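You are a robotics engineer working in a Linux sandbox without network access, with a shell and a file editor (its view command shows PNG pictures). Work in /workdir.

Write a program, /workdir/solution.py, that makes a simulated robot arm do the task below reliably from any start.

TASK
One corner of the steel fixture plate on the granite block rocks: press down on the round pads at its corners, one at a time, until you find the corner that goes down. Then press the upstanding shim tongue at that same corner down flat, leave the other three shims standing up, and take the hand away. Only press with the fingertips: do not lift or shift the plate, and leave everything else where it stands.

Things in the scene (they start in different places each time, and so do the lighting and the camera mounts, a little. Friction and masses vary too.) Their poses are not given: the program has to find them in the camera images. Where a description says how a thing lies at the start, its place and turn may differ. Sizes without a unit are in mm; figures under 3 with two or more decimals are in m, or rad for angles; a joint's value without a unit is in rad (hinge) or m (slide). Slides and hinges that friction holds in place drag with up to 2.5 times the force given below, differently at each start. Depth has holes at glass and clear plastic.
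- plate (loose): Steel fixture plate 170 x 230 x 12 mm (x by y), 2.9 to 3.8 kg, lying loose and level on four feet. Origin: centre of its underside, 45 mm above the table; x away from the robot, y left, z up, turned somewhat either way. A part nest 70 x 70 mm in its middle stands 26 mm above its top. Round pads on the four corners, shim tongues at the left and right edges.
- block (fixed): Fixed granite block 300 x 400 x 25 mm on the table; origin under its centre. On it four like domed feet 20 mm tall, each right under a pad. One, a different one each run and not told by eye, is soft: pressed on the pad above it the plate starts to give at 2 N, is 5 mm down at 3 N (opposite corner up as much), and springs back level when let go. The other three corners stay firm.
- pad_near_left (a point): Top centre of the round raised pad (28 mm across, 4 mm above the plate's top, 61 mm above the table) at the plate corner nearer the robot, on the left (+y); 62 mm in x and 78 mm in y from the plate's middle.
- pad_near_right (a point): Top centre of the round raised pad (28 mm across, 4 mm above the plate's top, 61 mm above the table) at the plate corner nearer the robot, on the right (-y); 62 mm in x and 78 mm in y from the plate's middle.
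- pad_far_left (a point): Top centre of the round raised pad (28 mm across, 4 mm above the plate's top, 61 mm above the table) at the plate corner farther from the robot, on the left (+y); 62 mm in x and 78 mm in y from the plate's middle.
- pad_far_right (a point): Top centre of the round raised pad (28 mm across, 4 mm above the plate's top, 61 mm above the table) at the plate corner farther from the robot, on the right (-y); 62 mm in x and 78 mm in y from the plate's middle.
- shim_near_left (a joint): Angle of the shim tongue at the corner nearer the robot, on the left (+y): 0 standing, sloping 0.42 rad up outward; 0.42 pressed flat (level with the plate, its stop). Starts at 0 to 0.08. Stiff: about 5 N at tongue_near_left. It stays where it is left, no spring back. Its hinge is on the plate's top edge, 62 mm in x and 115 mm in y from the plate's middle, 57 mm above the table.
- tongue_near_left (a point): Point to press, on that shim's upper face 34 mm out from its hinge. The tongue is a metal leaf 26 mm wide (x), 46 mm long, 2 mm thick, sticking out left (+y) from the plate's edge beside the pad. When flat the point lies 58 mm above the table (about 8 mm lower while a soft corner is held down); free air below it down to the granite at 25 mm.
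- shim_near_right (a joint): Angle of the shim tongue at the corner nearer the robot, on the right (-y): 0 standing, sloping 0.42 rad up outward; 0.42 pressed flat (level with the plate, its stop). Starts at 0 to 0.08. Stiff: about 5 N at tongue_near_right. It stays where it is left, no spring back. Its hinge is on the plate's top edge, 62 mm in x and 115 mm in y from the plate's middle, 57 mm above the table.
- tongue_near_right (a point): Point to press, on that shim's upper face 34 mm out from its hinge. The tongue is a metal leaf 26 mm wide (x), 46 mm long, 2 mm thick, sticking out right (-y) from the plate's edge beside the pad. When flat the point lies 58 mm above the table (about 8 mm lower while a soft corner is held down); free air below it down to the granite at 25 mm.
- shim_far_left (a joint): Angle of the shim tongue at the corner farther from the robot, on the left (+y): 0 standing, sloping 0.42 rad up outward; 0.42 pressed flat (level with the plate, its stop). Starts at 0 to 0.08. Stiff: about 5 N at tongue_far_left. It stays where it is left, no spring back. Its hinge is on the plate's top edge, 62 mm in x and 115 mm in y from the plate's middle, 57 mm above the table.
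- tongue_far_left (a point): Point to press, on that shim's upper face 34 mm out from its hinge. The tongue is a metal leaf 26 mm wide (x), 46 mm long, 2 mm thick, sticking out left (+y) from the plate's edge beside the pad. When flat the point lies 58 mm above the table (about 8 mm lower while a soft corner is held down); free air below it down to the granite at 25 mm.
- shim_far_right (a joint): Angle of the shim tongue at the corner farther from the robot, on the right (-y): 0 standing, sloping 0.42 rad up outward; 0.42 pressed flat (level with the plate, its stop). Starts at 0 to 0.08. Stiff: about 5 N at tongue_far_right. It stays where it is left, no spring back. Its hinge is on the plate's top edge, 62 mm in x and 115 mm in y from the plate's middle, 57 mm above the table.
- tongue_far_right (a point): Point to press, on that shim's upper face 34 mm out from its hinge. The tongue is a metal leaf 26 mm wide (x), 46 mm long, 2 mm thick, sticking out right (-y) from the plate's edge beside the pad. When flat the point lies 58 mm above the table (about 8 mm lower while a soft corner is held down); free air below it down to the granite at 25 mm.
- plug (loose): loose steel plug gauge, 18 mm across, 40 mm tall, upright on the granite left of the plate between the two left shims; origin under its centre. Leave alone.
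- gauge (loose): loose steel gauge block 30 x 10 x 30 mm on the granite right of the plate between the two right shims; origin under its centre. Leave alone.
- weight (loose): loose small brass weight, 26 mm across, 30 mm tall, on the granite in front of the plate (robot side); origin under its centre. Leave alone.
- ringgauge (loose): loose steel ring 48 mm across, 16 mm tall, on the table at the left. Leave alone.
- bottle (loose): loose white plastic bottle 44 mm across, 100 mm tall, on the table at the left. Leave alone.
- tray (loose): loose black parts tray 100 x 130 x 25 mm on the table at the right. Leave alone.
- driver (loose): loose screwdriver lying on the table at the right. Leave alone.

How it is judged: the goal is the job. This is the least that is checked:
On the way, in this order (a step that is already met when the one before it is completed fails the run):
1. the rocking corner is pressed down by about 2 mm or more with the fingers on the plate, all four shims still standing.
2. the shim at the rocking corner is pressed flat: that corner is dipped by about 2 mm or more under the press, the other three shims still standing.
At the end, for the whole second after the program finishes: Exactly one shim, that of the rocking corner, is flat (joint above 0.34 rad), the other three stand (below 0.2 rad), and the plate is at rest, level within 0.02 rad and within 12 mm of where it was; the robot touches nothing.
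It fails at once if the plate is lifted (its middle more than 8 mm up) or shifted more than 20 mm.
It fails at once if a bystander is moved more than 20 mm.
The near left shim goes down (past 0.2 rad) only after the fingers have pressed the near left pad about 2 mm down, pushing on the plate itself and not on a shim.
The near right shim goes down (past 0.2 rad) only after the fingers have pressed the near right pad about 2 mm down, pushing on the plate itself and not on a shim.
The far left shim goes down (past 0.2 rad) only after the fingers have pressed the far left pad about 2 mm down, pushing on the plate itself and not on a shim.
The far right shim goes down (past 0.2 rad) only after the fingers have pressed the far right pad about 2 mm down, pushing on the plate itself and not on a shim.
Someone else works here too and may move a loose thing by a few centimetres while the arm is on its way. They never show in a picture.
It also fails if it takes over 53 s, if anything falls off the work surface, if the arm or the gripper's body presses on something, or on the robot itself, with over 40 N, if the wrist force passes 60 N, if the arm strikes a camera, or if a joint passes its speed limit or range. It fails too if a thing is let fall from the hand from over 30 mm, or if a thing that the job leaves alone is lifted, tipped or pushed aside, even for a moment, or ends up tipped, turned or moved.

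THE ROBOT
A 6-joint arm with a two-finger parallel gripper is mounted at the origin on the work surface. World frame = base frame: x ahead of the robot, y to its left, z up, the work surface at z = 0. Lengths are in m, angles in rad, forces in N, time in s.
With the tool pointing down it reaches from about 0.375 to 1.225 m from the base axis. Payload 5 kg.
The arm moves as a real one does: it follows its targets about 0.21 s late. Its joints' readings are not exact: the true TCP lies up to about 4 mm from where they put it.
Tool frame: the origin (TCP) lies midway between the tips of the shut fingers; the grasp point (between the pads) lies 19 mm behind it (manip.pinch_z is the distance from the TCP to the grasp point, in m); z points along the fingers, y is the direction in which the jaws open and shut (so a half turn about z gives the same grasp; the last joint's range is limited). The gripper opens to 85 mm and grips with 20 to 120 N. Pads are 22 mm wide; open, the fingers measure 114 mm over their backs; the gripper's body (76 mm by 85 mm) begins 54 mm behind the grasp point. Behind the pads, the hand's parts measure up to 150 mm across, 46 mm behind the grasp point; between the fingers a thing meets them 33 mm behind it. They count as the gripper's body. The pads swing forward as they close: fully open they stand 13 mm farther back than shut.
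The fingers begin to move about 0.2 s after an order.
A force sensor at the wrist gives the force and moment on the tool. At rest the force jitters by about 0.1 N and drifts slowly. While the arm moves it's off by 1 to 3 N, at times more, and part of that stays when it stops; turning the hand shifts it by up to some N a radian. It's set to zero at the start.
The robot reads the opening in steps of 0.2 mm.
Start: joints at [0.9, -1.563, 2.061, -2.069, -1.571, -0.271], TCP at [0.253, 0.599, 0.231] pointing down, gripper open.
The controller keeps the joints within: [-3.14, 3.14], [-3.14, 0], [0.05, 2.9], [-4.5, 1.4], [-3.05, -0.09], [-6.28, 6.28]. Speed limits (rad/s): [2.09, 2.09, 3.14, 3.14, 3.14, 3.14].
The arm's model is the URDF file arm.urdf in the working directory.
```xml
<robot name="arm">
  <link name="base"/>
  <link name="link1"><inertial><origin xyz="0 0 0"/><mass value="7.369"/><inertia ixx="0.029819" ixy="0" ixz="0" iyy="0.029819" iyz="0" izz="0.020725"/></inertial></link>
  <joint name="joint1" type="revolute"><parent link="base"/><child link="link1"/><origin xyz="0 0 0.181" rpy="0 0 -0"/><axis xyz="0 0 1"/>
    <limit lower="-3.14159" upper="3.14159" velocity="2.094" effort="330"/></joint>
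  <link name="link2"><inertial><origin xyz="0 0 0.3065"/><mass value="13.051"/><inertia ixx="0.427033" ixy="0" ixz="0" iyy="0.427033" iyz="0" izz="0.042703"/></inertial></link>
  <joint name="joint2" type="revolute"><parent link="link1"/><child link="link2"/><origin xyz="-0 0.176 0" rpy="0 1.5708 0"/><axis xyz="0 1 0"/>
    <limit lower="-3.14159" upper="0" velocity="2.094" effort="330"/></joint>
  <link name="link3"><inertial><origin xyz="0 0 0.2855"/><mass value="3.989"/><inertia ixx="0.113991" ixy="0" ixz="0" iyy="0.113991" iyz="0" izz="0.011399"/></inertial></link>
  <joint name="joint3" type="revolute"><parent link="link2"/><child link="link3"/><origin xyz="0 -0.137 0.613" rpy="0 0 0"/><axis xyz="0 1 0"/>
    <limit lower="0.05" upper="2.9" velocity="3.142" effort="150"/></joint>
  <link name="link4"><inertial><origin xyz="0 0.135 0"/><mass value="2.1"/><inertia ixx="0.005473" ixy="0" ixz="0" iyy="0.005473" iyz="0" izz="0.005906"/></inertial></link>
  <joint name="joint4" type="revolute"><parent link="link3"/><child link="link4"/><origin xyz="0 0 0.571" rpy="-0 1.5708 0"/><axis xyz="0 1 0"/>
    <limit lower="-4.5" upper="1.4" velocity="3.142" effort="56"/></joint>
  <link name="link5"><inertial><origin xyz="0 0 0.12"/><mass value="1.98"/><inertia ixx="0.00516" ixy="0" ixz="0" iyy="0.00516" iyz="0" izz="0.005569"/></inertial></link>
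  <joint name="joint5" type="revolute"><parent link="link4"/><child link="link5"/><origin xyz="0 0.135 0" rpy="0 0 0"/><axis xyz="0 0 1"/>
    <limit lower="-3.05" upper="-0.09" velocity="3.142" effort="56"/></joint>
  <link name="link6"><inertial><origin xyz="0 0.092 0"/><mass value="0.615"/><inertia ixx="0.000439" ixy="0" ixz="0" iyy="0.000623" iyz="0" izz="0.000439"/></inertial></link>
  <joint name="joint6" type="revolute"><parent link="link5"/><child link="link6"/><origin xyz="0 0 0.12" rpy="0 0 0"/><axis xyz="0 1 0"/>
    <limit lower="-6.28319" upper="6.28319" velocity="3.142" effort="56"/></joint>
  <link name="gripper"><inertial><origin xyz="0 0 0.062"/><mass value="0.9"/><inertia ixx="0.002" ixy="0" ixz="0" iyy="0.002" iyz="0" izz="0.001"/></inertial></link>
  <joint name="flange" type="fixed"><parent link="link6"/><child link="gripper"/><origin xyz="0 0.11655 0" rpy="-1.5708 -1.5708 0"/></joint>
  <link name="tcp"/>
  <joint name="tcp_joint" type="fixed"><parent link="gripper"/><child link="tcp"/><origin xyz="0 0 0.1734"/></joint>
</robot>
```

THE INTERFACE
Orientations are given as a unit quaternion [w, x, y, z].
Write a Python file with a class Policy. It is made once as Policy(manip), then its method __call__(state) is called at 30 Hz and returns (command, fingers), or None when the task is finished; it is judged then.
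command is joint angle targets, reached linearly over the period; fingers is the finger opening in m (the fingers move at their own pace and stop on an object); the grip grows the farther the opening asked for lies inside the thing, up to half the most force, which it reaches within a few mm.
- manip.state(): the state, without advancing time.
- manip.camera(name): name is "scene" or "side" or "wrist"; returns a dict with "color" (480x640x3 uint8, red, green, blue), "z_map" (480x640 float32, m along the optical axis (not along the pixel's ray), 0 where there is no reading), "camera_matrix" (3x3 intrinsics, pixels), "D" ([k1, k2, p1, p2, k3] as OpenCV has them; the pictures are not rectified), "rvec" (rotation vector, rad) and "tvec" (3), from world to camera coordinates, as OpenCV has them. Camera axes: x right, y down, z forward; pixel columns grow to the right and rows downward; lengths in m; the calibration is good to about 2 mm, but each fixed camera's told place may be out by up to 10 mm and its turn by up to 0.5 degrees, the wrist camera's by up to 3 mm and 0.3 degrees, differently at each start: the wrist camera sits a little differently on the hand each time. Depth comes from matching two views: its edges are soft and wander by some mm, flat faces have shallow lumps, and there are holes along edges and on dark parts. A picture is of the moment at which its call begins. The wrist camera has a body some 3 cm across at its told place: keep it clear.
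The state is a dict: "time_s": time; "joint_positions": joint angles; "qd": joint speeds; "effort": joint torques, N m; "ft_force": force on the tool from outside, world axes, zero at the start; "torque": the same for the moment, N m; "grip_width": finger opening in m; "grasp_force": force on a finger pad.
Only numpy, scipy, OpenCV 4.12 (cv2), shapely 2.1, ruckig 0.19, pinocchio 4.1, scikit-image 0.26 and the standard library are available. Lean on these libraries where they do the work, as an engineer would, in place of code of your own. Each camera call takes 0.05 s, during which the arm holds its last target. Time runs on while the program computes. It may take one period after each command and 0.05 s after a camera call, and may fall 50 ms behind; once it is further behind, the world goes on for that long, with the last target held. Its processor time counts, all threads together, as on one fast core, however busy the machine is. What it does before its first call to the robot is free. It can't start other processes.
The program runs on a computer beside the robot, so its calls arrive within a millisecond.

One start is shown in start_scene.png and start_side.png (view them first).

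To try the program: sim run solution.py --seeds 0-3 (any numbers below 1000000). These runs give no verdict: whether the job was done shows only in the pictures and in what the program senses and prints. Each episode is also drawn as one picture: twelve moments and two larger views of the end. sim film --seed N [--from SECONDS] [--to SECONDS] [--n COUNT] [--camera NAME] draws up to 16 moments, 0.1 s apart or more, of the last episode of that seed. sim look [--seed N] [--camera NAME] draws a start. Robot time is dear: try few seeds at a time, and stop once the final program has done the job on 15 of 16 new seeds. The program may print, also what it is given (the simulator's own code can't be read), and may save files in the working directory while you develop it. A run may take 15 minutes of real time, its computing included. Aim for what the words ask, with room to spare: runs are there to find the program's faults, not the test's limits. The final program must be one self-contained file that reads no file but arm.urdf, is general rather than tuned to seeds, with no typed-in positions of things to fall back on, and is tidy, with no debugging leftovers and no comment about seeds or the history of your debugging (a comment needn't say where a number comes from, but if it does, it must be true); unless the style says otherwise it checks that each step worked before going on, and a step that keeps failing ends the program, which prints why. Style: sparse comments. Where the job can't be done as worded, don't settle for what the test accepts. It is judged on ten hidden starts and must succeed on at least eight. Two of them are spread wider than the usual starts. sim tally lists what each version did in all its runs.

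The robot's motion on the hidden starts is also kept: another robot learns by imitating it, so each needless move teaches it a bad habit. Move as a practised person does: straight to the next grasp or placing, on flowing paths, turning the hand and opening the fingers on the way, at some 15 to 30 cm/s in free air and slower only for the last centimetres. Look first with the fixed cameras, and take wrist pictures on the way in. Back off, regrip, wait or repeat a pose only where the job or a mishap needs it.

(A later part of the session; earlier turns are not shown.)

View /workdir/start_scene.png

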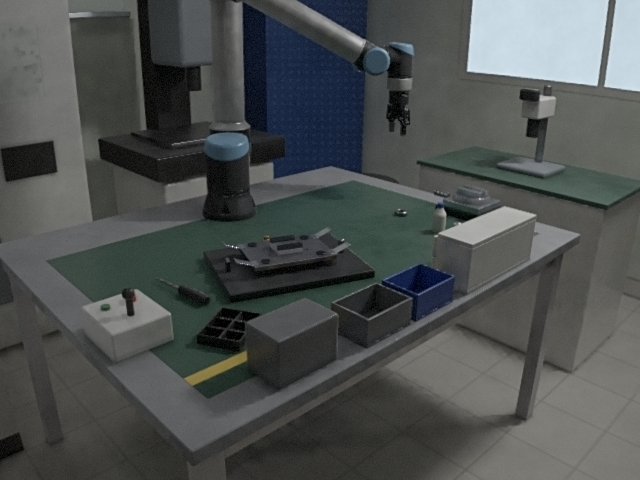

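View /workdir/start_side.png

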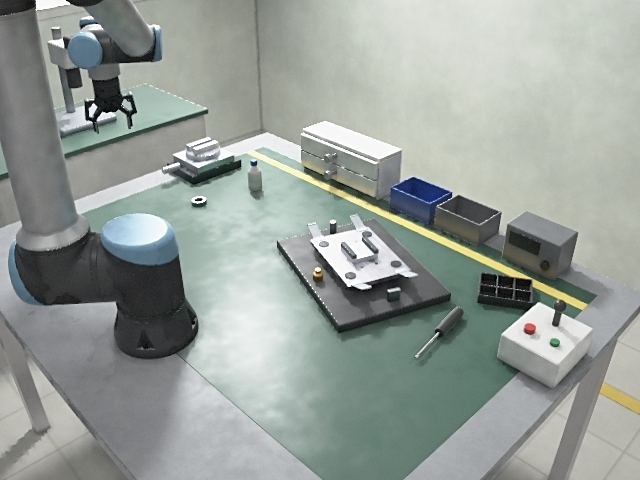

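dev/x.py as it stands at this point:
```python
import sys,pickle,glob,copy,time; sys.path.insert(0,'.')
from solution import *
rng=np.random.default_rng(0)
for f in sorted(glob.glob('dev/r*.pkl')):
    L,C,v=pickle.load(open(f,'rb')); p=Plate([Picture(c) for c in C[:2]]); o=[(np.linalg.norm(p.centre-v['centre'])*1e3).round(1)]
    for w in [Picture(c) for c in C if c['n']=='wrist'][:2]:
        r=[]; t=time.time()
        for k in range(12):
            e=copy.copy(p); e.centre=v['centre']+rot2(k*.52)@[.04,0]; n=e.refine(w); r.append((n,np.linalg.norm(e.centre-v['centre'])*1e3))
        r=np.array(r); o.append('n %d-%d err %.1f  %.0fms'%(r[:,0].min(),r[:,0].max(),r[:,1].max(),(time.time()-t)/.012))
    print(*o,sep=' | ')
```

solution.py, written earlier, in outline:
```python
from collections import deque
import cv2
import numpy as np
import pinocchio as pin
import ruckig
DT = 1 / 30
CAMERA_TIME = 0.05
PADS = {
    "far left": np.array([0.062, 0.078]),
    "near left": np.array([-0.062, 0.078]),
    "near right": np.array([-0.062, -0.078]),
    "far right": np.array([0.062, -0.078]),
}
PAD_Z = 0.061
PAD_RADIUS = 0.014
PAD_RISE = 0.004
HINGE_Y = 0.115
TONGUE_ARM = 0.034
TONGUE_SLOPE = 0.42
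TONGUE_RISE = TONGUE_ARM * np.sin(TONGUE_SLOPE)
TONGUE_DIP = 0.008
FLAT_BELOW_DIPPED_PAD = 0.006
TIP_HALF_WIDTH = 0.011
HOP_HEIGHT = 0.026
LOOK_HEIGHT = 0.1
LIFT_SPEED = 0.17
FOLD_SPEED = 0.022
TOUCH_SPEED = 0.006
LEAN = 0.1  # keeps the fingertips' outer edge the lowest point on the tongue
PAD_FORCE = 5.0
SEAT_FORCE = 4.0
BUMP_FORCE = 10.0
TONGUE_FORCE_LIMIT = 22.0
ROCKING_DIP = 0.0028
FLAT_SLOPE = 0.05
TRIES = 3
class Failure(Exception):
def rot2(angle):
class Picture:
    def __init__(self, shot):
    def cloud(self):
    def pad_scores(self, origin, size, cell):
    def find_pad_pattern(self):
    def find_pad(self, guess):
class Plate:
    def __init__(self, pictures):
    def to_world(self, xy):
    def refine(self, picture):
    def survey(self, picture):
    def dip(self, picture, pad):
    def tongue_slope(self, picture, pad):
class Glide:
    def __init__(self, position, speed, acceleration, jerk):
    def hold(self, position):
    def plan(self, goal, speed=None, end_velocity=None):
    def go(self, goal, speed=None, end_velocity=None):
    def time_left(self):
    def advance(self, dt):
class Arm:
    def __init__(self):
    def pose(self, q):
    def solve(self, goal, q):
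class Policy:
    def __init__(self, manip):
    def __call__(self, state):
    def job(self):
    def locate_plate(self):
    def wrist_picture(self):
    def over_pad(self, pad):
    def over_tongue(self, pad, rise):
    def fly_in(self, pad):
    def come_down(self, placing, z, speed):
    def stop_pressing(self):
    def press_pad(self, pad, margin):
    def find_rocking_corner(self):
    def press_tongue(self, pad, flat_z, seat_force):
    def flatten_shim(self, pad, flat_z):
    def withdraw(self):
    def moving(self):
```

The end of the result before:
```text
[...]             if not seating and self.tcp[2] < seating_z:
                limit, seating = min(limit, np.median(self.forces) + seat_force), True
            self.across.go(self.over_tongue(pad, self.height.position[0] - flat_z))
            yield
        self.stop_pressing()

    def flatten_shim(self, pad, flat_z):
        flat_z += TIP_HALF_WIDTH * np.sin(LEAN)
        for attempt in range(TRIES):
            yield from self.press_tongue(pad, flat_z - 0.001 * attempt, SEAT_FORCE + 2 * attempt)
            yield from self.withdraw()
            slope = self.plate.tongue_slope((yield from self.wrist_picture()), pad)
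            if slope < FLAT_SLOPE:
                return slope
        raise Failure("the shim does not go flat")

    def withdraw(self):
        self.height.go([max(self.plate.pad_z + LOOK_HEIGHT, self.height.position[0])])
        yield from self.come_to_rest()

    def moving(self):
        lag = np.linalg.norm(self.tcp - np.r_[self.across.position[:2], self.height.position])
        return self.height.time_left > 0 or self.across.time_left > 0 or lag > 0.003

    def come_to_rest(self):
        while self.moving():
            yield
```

```bash
cd /workdir; cat > dev/fin.sh <<'E'
cd /workdir; sim run solution.py --seeds $1 > dev/out.txt; grep -v -e printed -e drawn dev/out.txt | sed 's/(forces.*limit)//'
python3 - $(grep -o '/workdir/pics/[a-z_0-9]*.png' dev/out.txt) <<'P'
import cv2,sys,numpy as np
I=[cv2.imread(f)[675:] for f in sys.argv[1:]]; print(len(I),'pictures')
I=[np.hstack([i[:,:600],cv2.resize(i[130:355,800:1100],(600,450),interpolation=cv2.INTER_CUBIC)]) for i in I]
if len(I)%2: I.append(I[0]*0)
cv2.imwrite('dev/a.png',cv2.resize(np.vstack([np.hstack(I[k:k+2]) for k in range(0,len(I),2)]),None,fx=.8,fy=.8,interpolation=cv2.INTER_AREA))
P
E
bash dev/fin.sh 100-107
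```

View /workdir/dev/a.png

```text
seed 100: ran (11.6 s)
  peaks : {'wrist_N': 16.24, 'joint_speed': 0.24}
    Done: the far left corner went down 4.9 mm; its shim is flat (-0.002 rad).
seed 101: ran (13.42 s)
  peaks : {'wrist_N': 16.22, 'joint_speed': 0.24}
    Done: the near left corner went down 5.1 mm; its shim is flat (-0.001 rad).
seed 102: ran (16.82 s)
  peaks : {'wrist_N': 17.42, 'joint_speed': 0.26}
    Done: the far right corner went down 5.2 mm; its shim is flat (-0.009 rad).
seed 103: ran (18.08 s)
  peaks : {'wrist_N': 20.53, 'joint_speed': 0.24}
    Done: the far right corner went down 5.3 mm; its shim is flat (+0.011 rad).
seed 104: ran (12.62 s)
  peaks : {'wrist_N': 18.49, 'joint_speed': 0.25}
    Done: the near left corner went down 5.1 mm; its shim is flat (+0.005 rad).
seed 105: ran (14.8 s)
  peaks : {'wrist_N': 17.91, 'joint_speed': 0.24}
    Done: the near right corner went down 4.7 mm; its shim is flat (-0.007 rad).
seed 106: ran (13.32 s)
  peaks : {'wrist_N': 23.37, 'joint_speed': 0.24}
    Done: the near left corner went down 4.6 mm; its shim is flat (-0.000 rad).
seed 107: ran (10.27 s)
  peaks : {'wrist_N': 14.74, 'joint_speed': 0.29}
    Done: the far left corner went down 5.0 mm; its shim is flat (+0.003 rad).
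8 run
8 pictures
```

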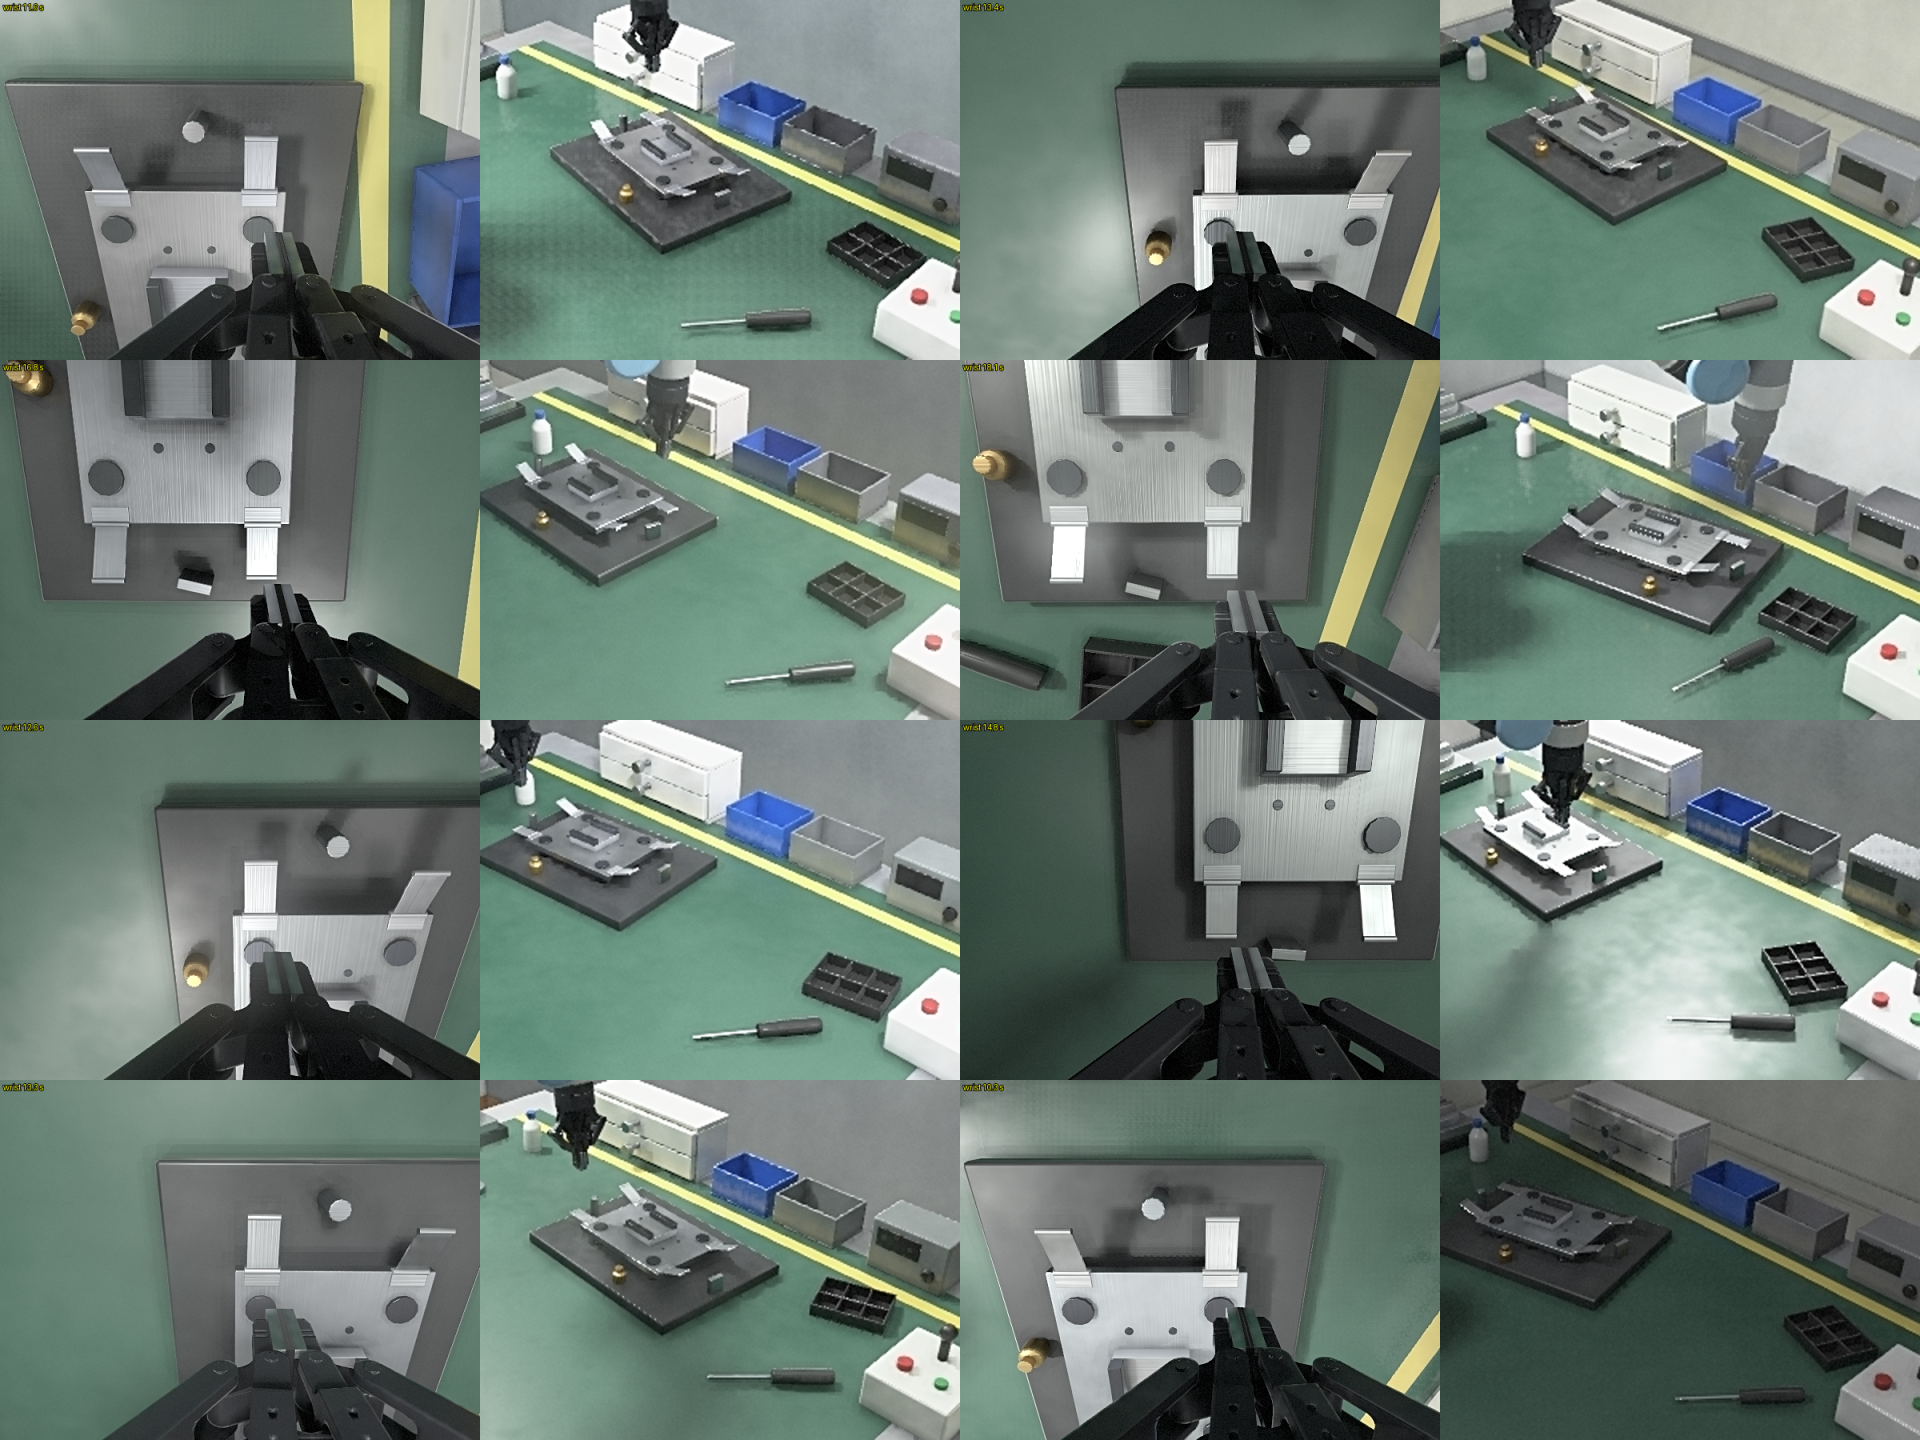

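```bash
cd /workdir; bash dev/fin.sh 108-115; sim tally | tail -20
```

View /workdir/dev/a.png

```text
seed 108: ran (17.38 s)
  peaks : {'wrist_N': 20.16, 'joint_speed': 0.24}
    Done: the far right corner went down 5.4 mm; its shim is flat (+0.008 rad).
seed 109: ran (10.47 s)
  peaks : {'wrist_N': 20.29, 'joint_speed': 0.3}
    Done: the far left corner went down 4.7 mm; its shim is flat (-0.007 rad).
seed 110: ran (13.15 s)
  peaks : {'wrist_N': 19.97, 'joint_speed': 0.24}
    Done: the near left corner went down 4.7 mm; its shim is flat (-0.019 rad).
seed 111: ran (13.68 s)
  peaks : {'wrist_N': 22.73, 'joint_speed': 0.24}
    Done: the near left corner went down 4.3 mm; its shim is flat (+0.003 rad).
seed 112: ran (17.45 s)
  peaks : {'wrist_N': 19.2, 'joint_speed': 0.24}
    Done: the far right corner went down 5.4 mm; its shim is flat (-0.004 rad).
seed 113: ran (14.92 s, 0.06 s of it while the program computed)
  peaks : {'wrist_N': 22.1, 'joint_speed': 0.24}
    Done: the near right corner went down 5.4 mm; its shim is flat (-0.011 rad).
seed 114: ran (17.78 s)
  peaks : {'wrist_N': 17.74, 'joint_speed': 0.25}
    Done: the far right corner went down 5.6 mm; its shim is flat (+0.001 rad).
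seed 115: ran (12.12 s)
  peaks : {'wrist_N': 17.34, 'joint_speed': 0.24}
    Done: the near left corner went down 4.4 mm; its shim is flat (-0.000 rad).
8 run
8 pictures
version 1, dev/grab.py: 2 runs, on seeds 0-1; peak wrist force 0 N, highest fall 0 mm, largest shift of a thing to be left alone 0 mm
version 2, dev/grab.py: 6 runs, on seeds 2-7; peak wrist force 0 N, highest fall 0 mm, largest shift of a thing to be left alone 0 mm
version 3, dev/v0.py: 2 runs, on seeds 0-1; peak wrist force 26 N, highest fall 0 mm, largest shift of a thing to be left alone 0 mm
version 4, dev/t.py: 2 runs, on seeds 0-1; peak wrist force 23 N, highest fall 0 mm, largest shift of a thing to be left alone 0 mm
version 5, dev/t.py: 5 runs, on seeds 2-6; peak wrist force 21 N, highest fall 0 mm, largest shift of a thing to be left alone 0 mm
version 6, dev/m.py: 1 runs, on seeds 7; peak wrist force 19 N, highest fall 0 mm, largest shift of a thing to be left alone 1 mm
version 7, solution.py as it stands: 16 runs, on seeds 100-115; peak wrist force 23 N, highest fall 0 mm, largest shift of a thing to be left alone 1 mm
```

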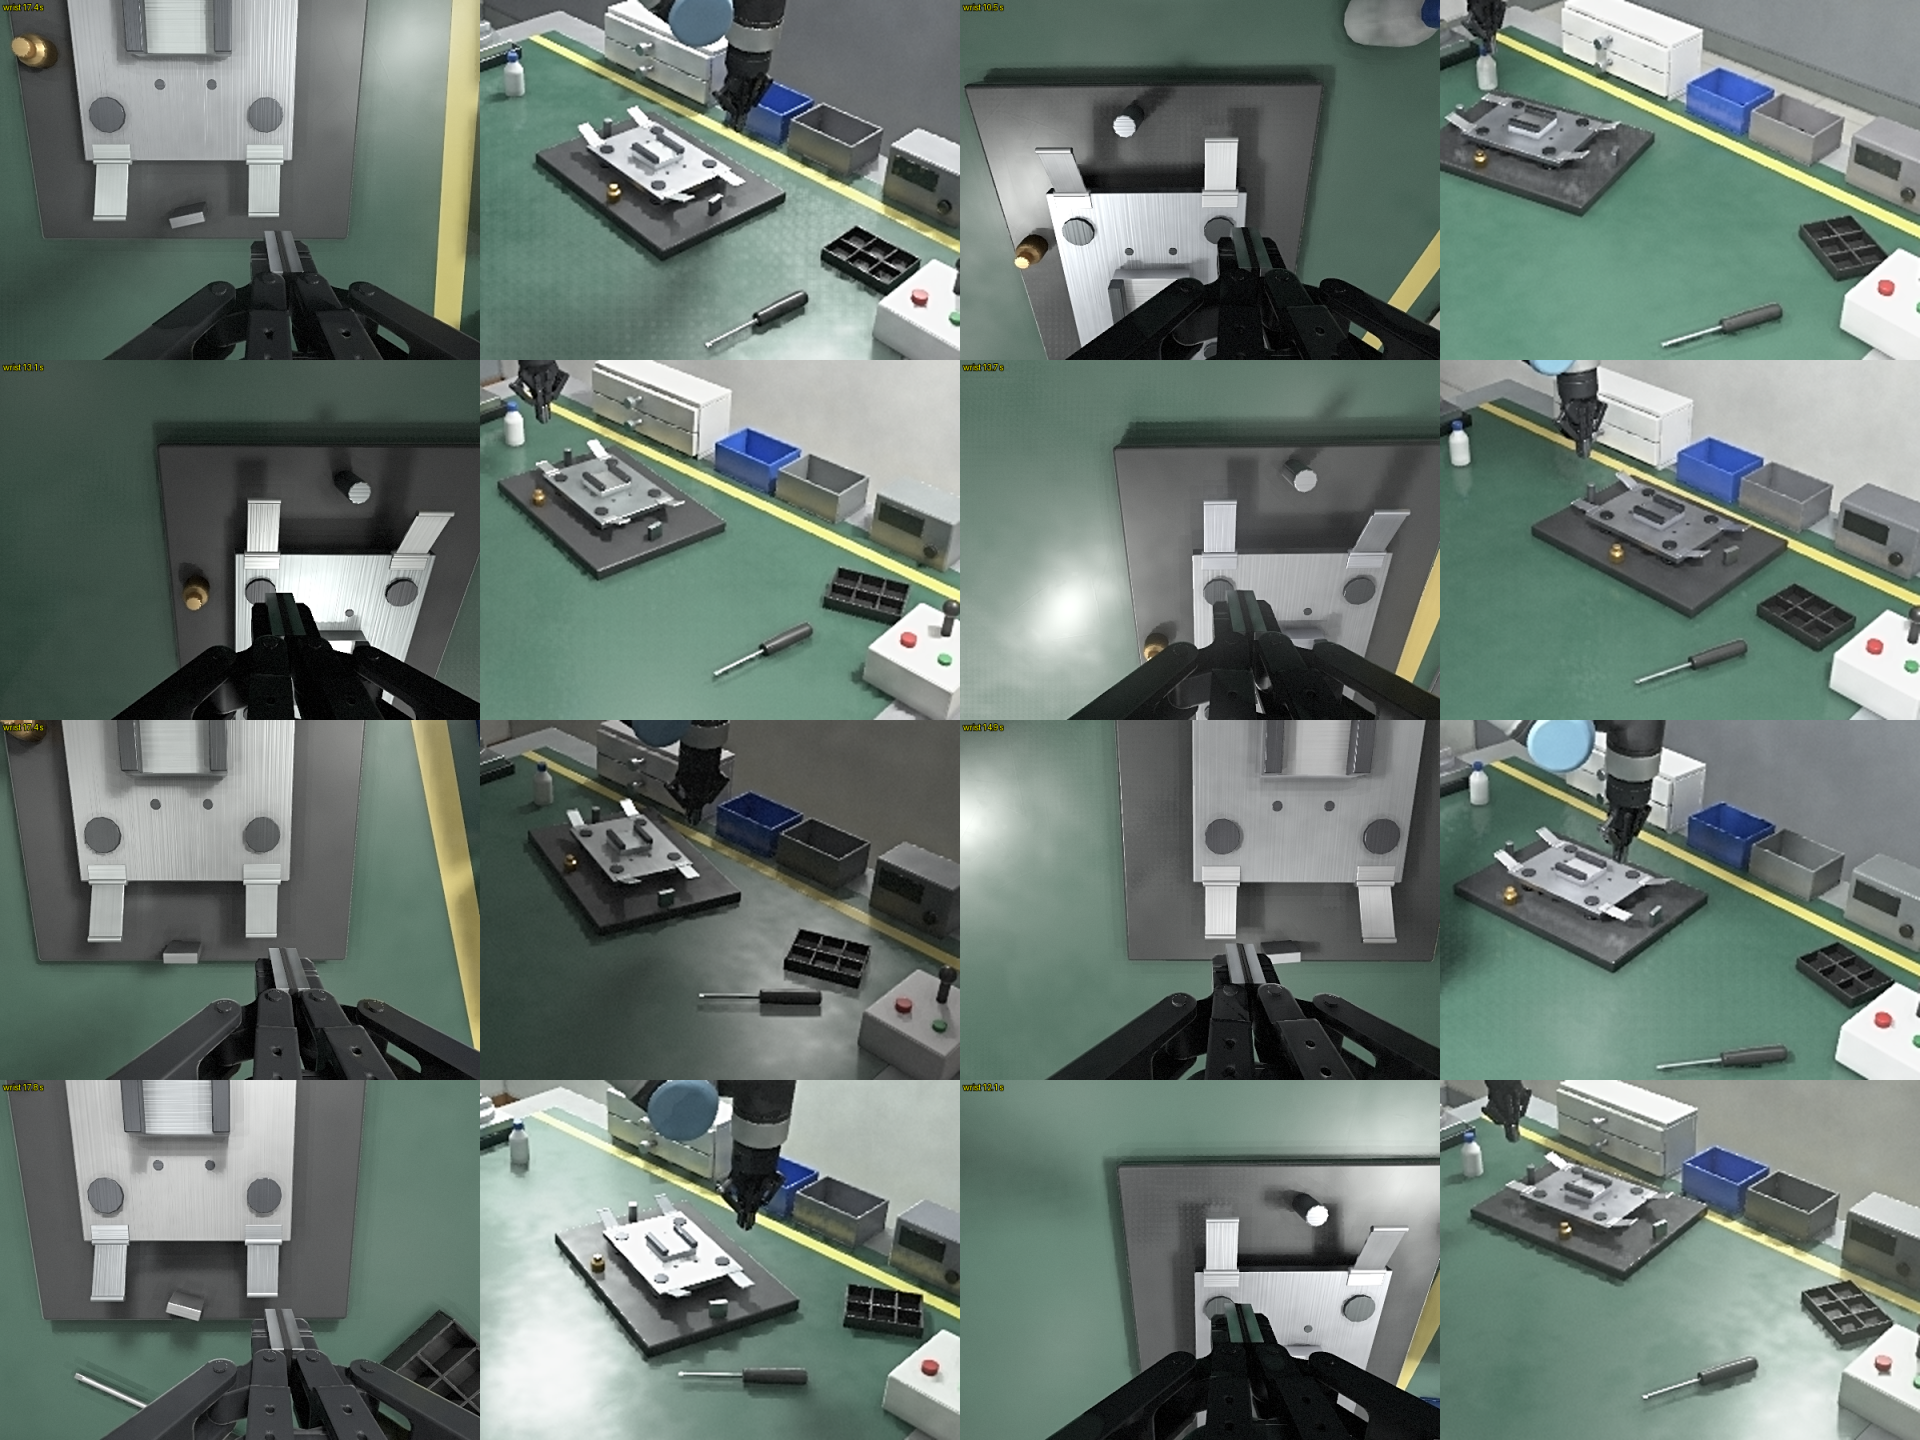

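```bash
cd /workdir; cat > dev/x.py <<'E'
import sys,pickle; sys.path.insert(0,'.')
from solution import *
np.set_printoptions(precision=1,suppress=True)
L,C,v=pickle.load(open('dev/r371721.pkl','rb')); R=rot2(v['yaw'])
T=np.c_[(L[:,4:6]-v['centre'])@R,L[:,6]]; F=np.linalg.norm(L[:,7:10],axis=1)>3.5
for i in np.flatnonzero(F[1:]&~F[:-1]): print('force onset t=%.2f'%L[i,0],T[i]*1e3)
for c in C:
    if c['n']!='wrist': continue
    P=Picture(c).cloud(); P[:,:2]=(P[:,:2]-v['centre'])@R; x,y,z=P.T; o=[]
    for n,k in dict(plug=(abs(x)<.04)&(y>.13)&(y<.2)&(abs(z-.064)<.004),gauge=(abs(x)<.04)&(y<-.13)&(y>-.2)&(abs(z-.054)<.003),weight=(x<-.095)&(x>-.15)&(abs(y)<.12)&(abs(z-.052)<.006)).items():
        if k.sum()>15: m=P[k].mean(0); o.append('%s %s nearest TCP %.0f'%(n,m[:2]*1e3,np.linalg.norm(T-m,axis=1).min()*1e3))
    print('%.1f'%c['t'],o)
W=[c for c in C if c['n']=='wrist']
d=lambda a,b:np.clip(cv2.absdiff(cv2.blur(a['color'],(2,2)),cv2.blur(b['color'],(2,2))).astype(int)*5,0,255).astype('u1')
cv2.imwrite('dev/a.png',np.vstack([np.hstack([C[-1]['color'],d(C[0],C[-1])]),np.hstack([W[-1]['color'],d(W[-1],W[-2])])])[...,::-1])
E
python3 dev/x.py
```

View /workdir/dev/a.png

```text
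force onset t=4.90 [62.  78.  59.1]
force onset t=6.88 [-62.   78.   59.7]
force onset t=9.10 [-62.  -78.   59.5]
force onset t=12.05 [ 62.4 -78.3  54.6]
force onset t=14.13 [  62.3 -135.9   61.3]
force onset t=17.92 [  62.1 -137.3   53.4]
2.5 ['plug [ -8.  174.3] nearest TCP 99', 'weight [-119.7    3.1] nearest TCP 67']
2.9 ['plug [ -6.1 173. ] nearest TCP 98', 'weight [-121.7    4.8] nearest TCP 69']
5.0 ['plug [ -6.3 173.2] nearest TCP 98']
7.0 ['plug [ -8.9 173.2] nearest TCP 98']
9.2 ['weight [-122.8    1.1] nearest TCP 69']
12.2 []
15.9 ['gauge [  -9.3 -171.2] nearest TCP 79', 'weight [-121.2   -0.6] nearest TCP 68']
19.5 ['gauge [  -9.9 -171.4] nearest TCP 79', 'weight [-120.6   -0.6] nearest TCP 68']
```

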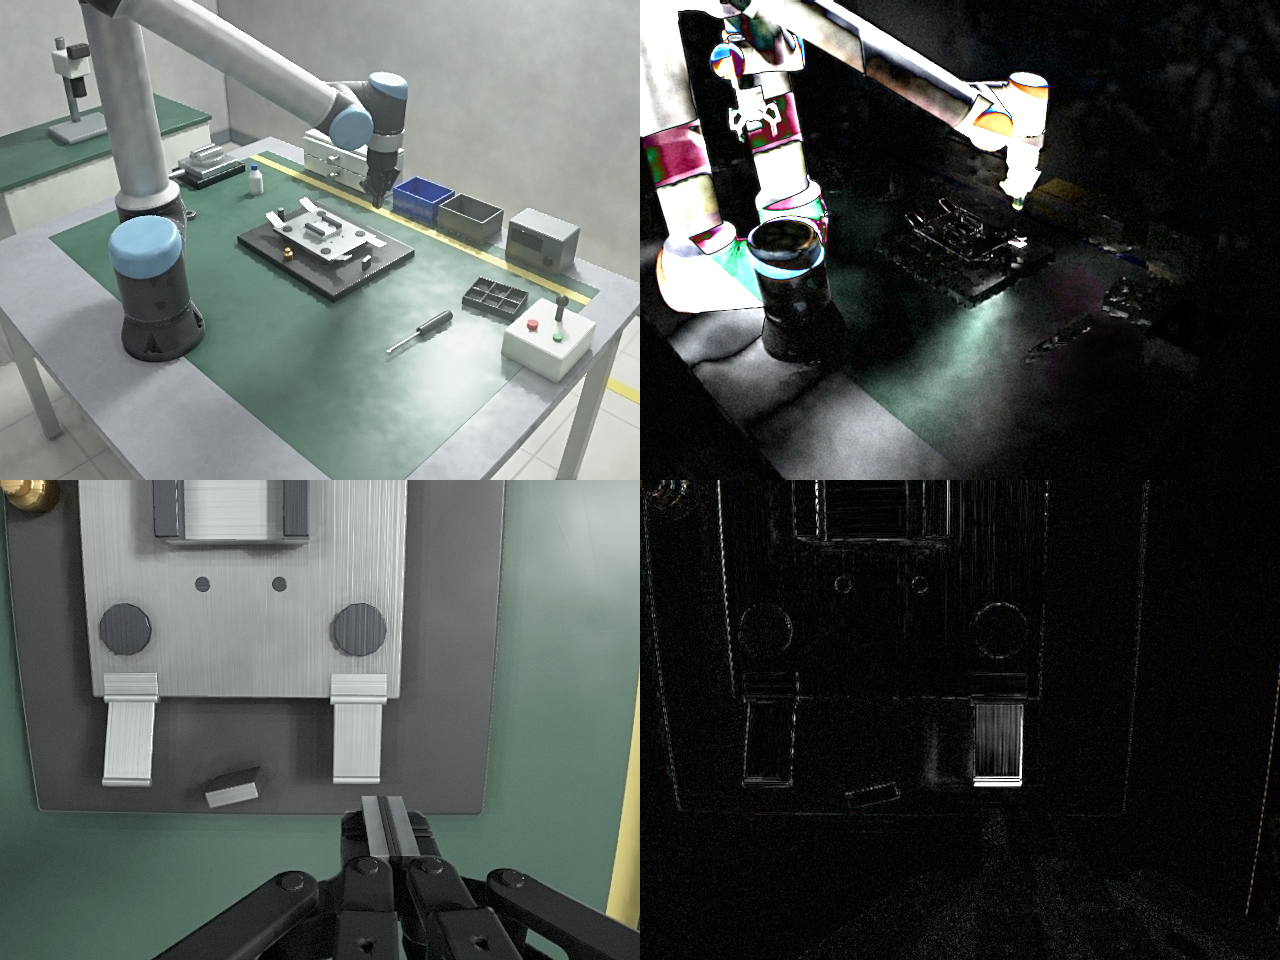

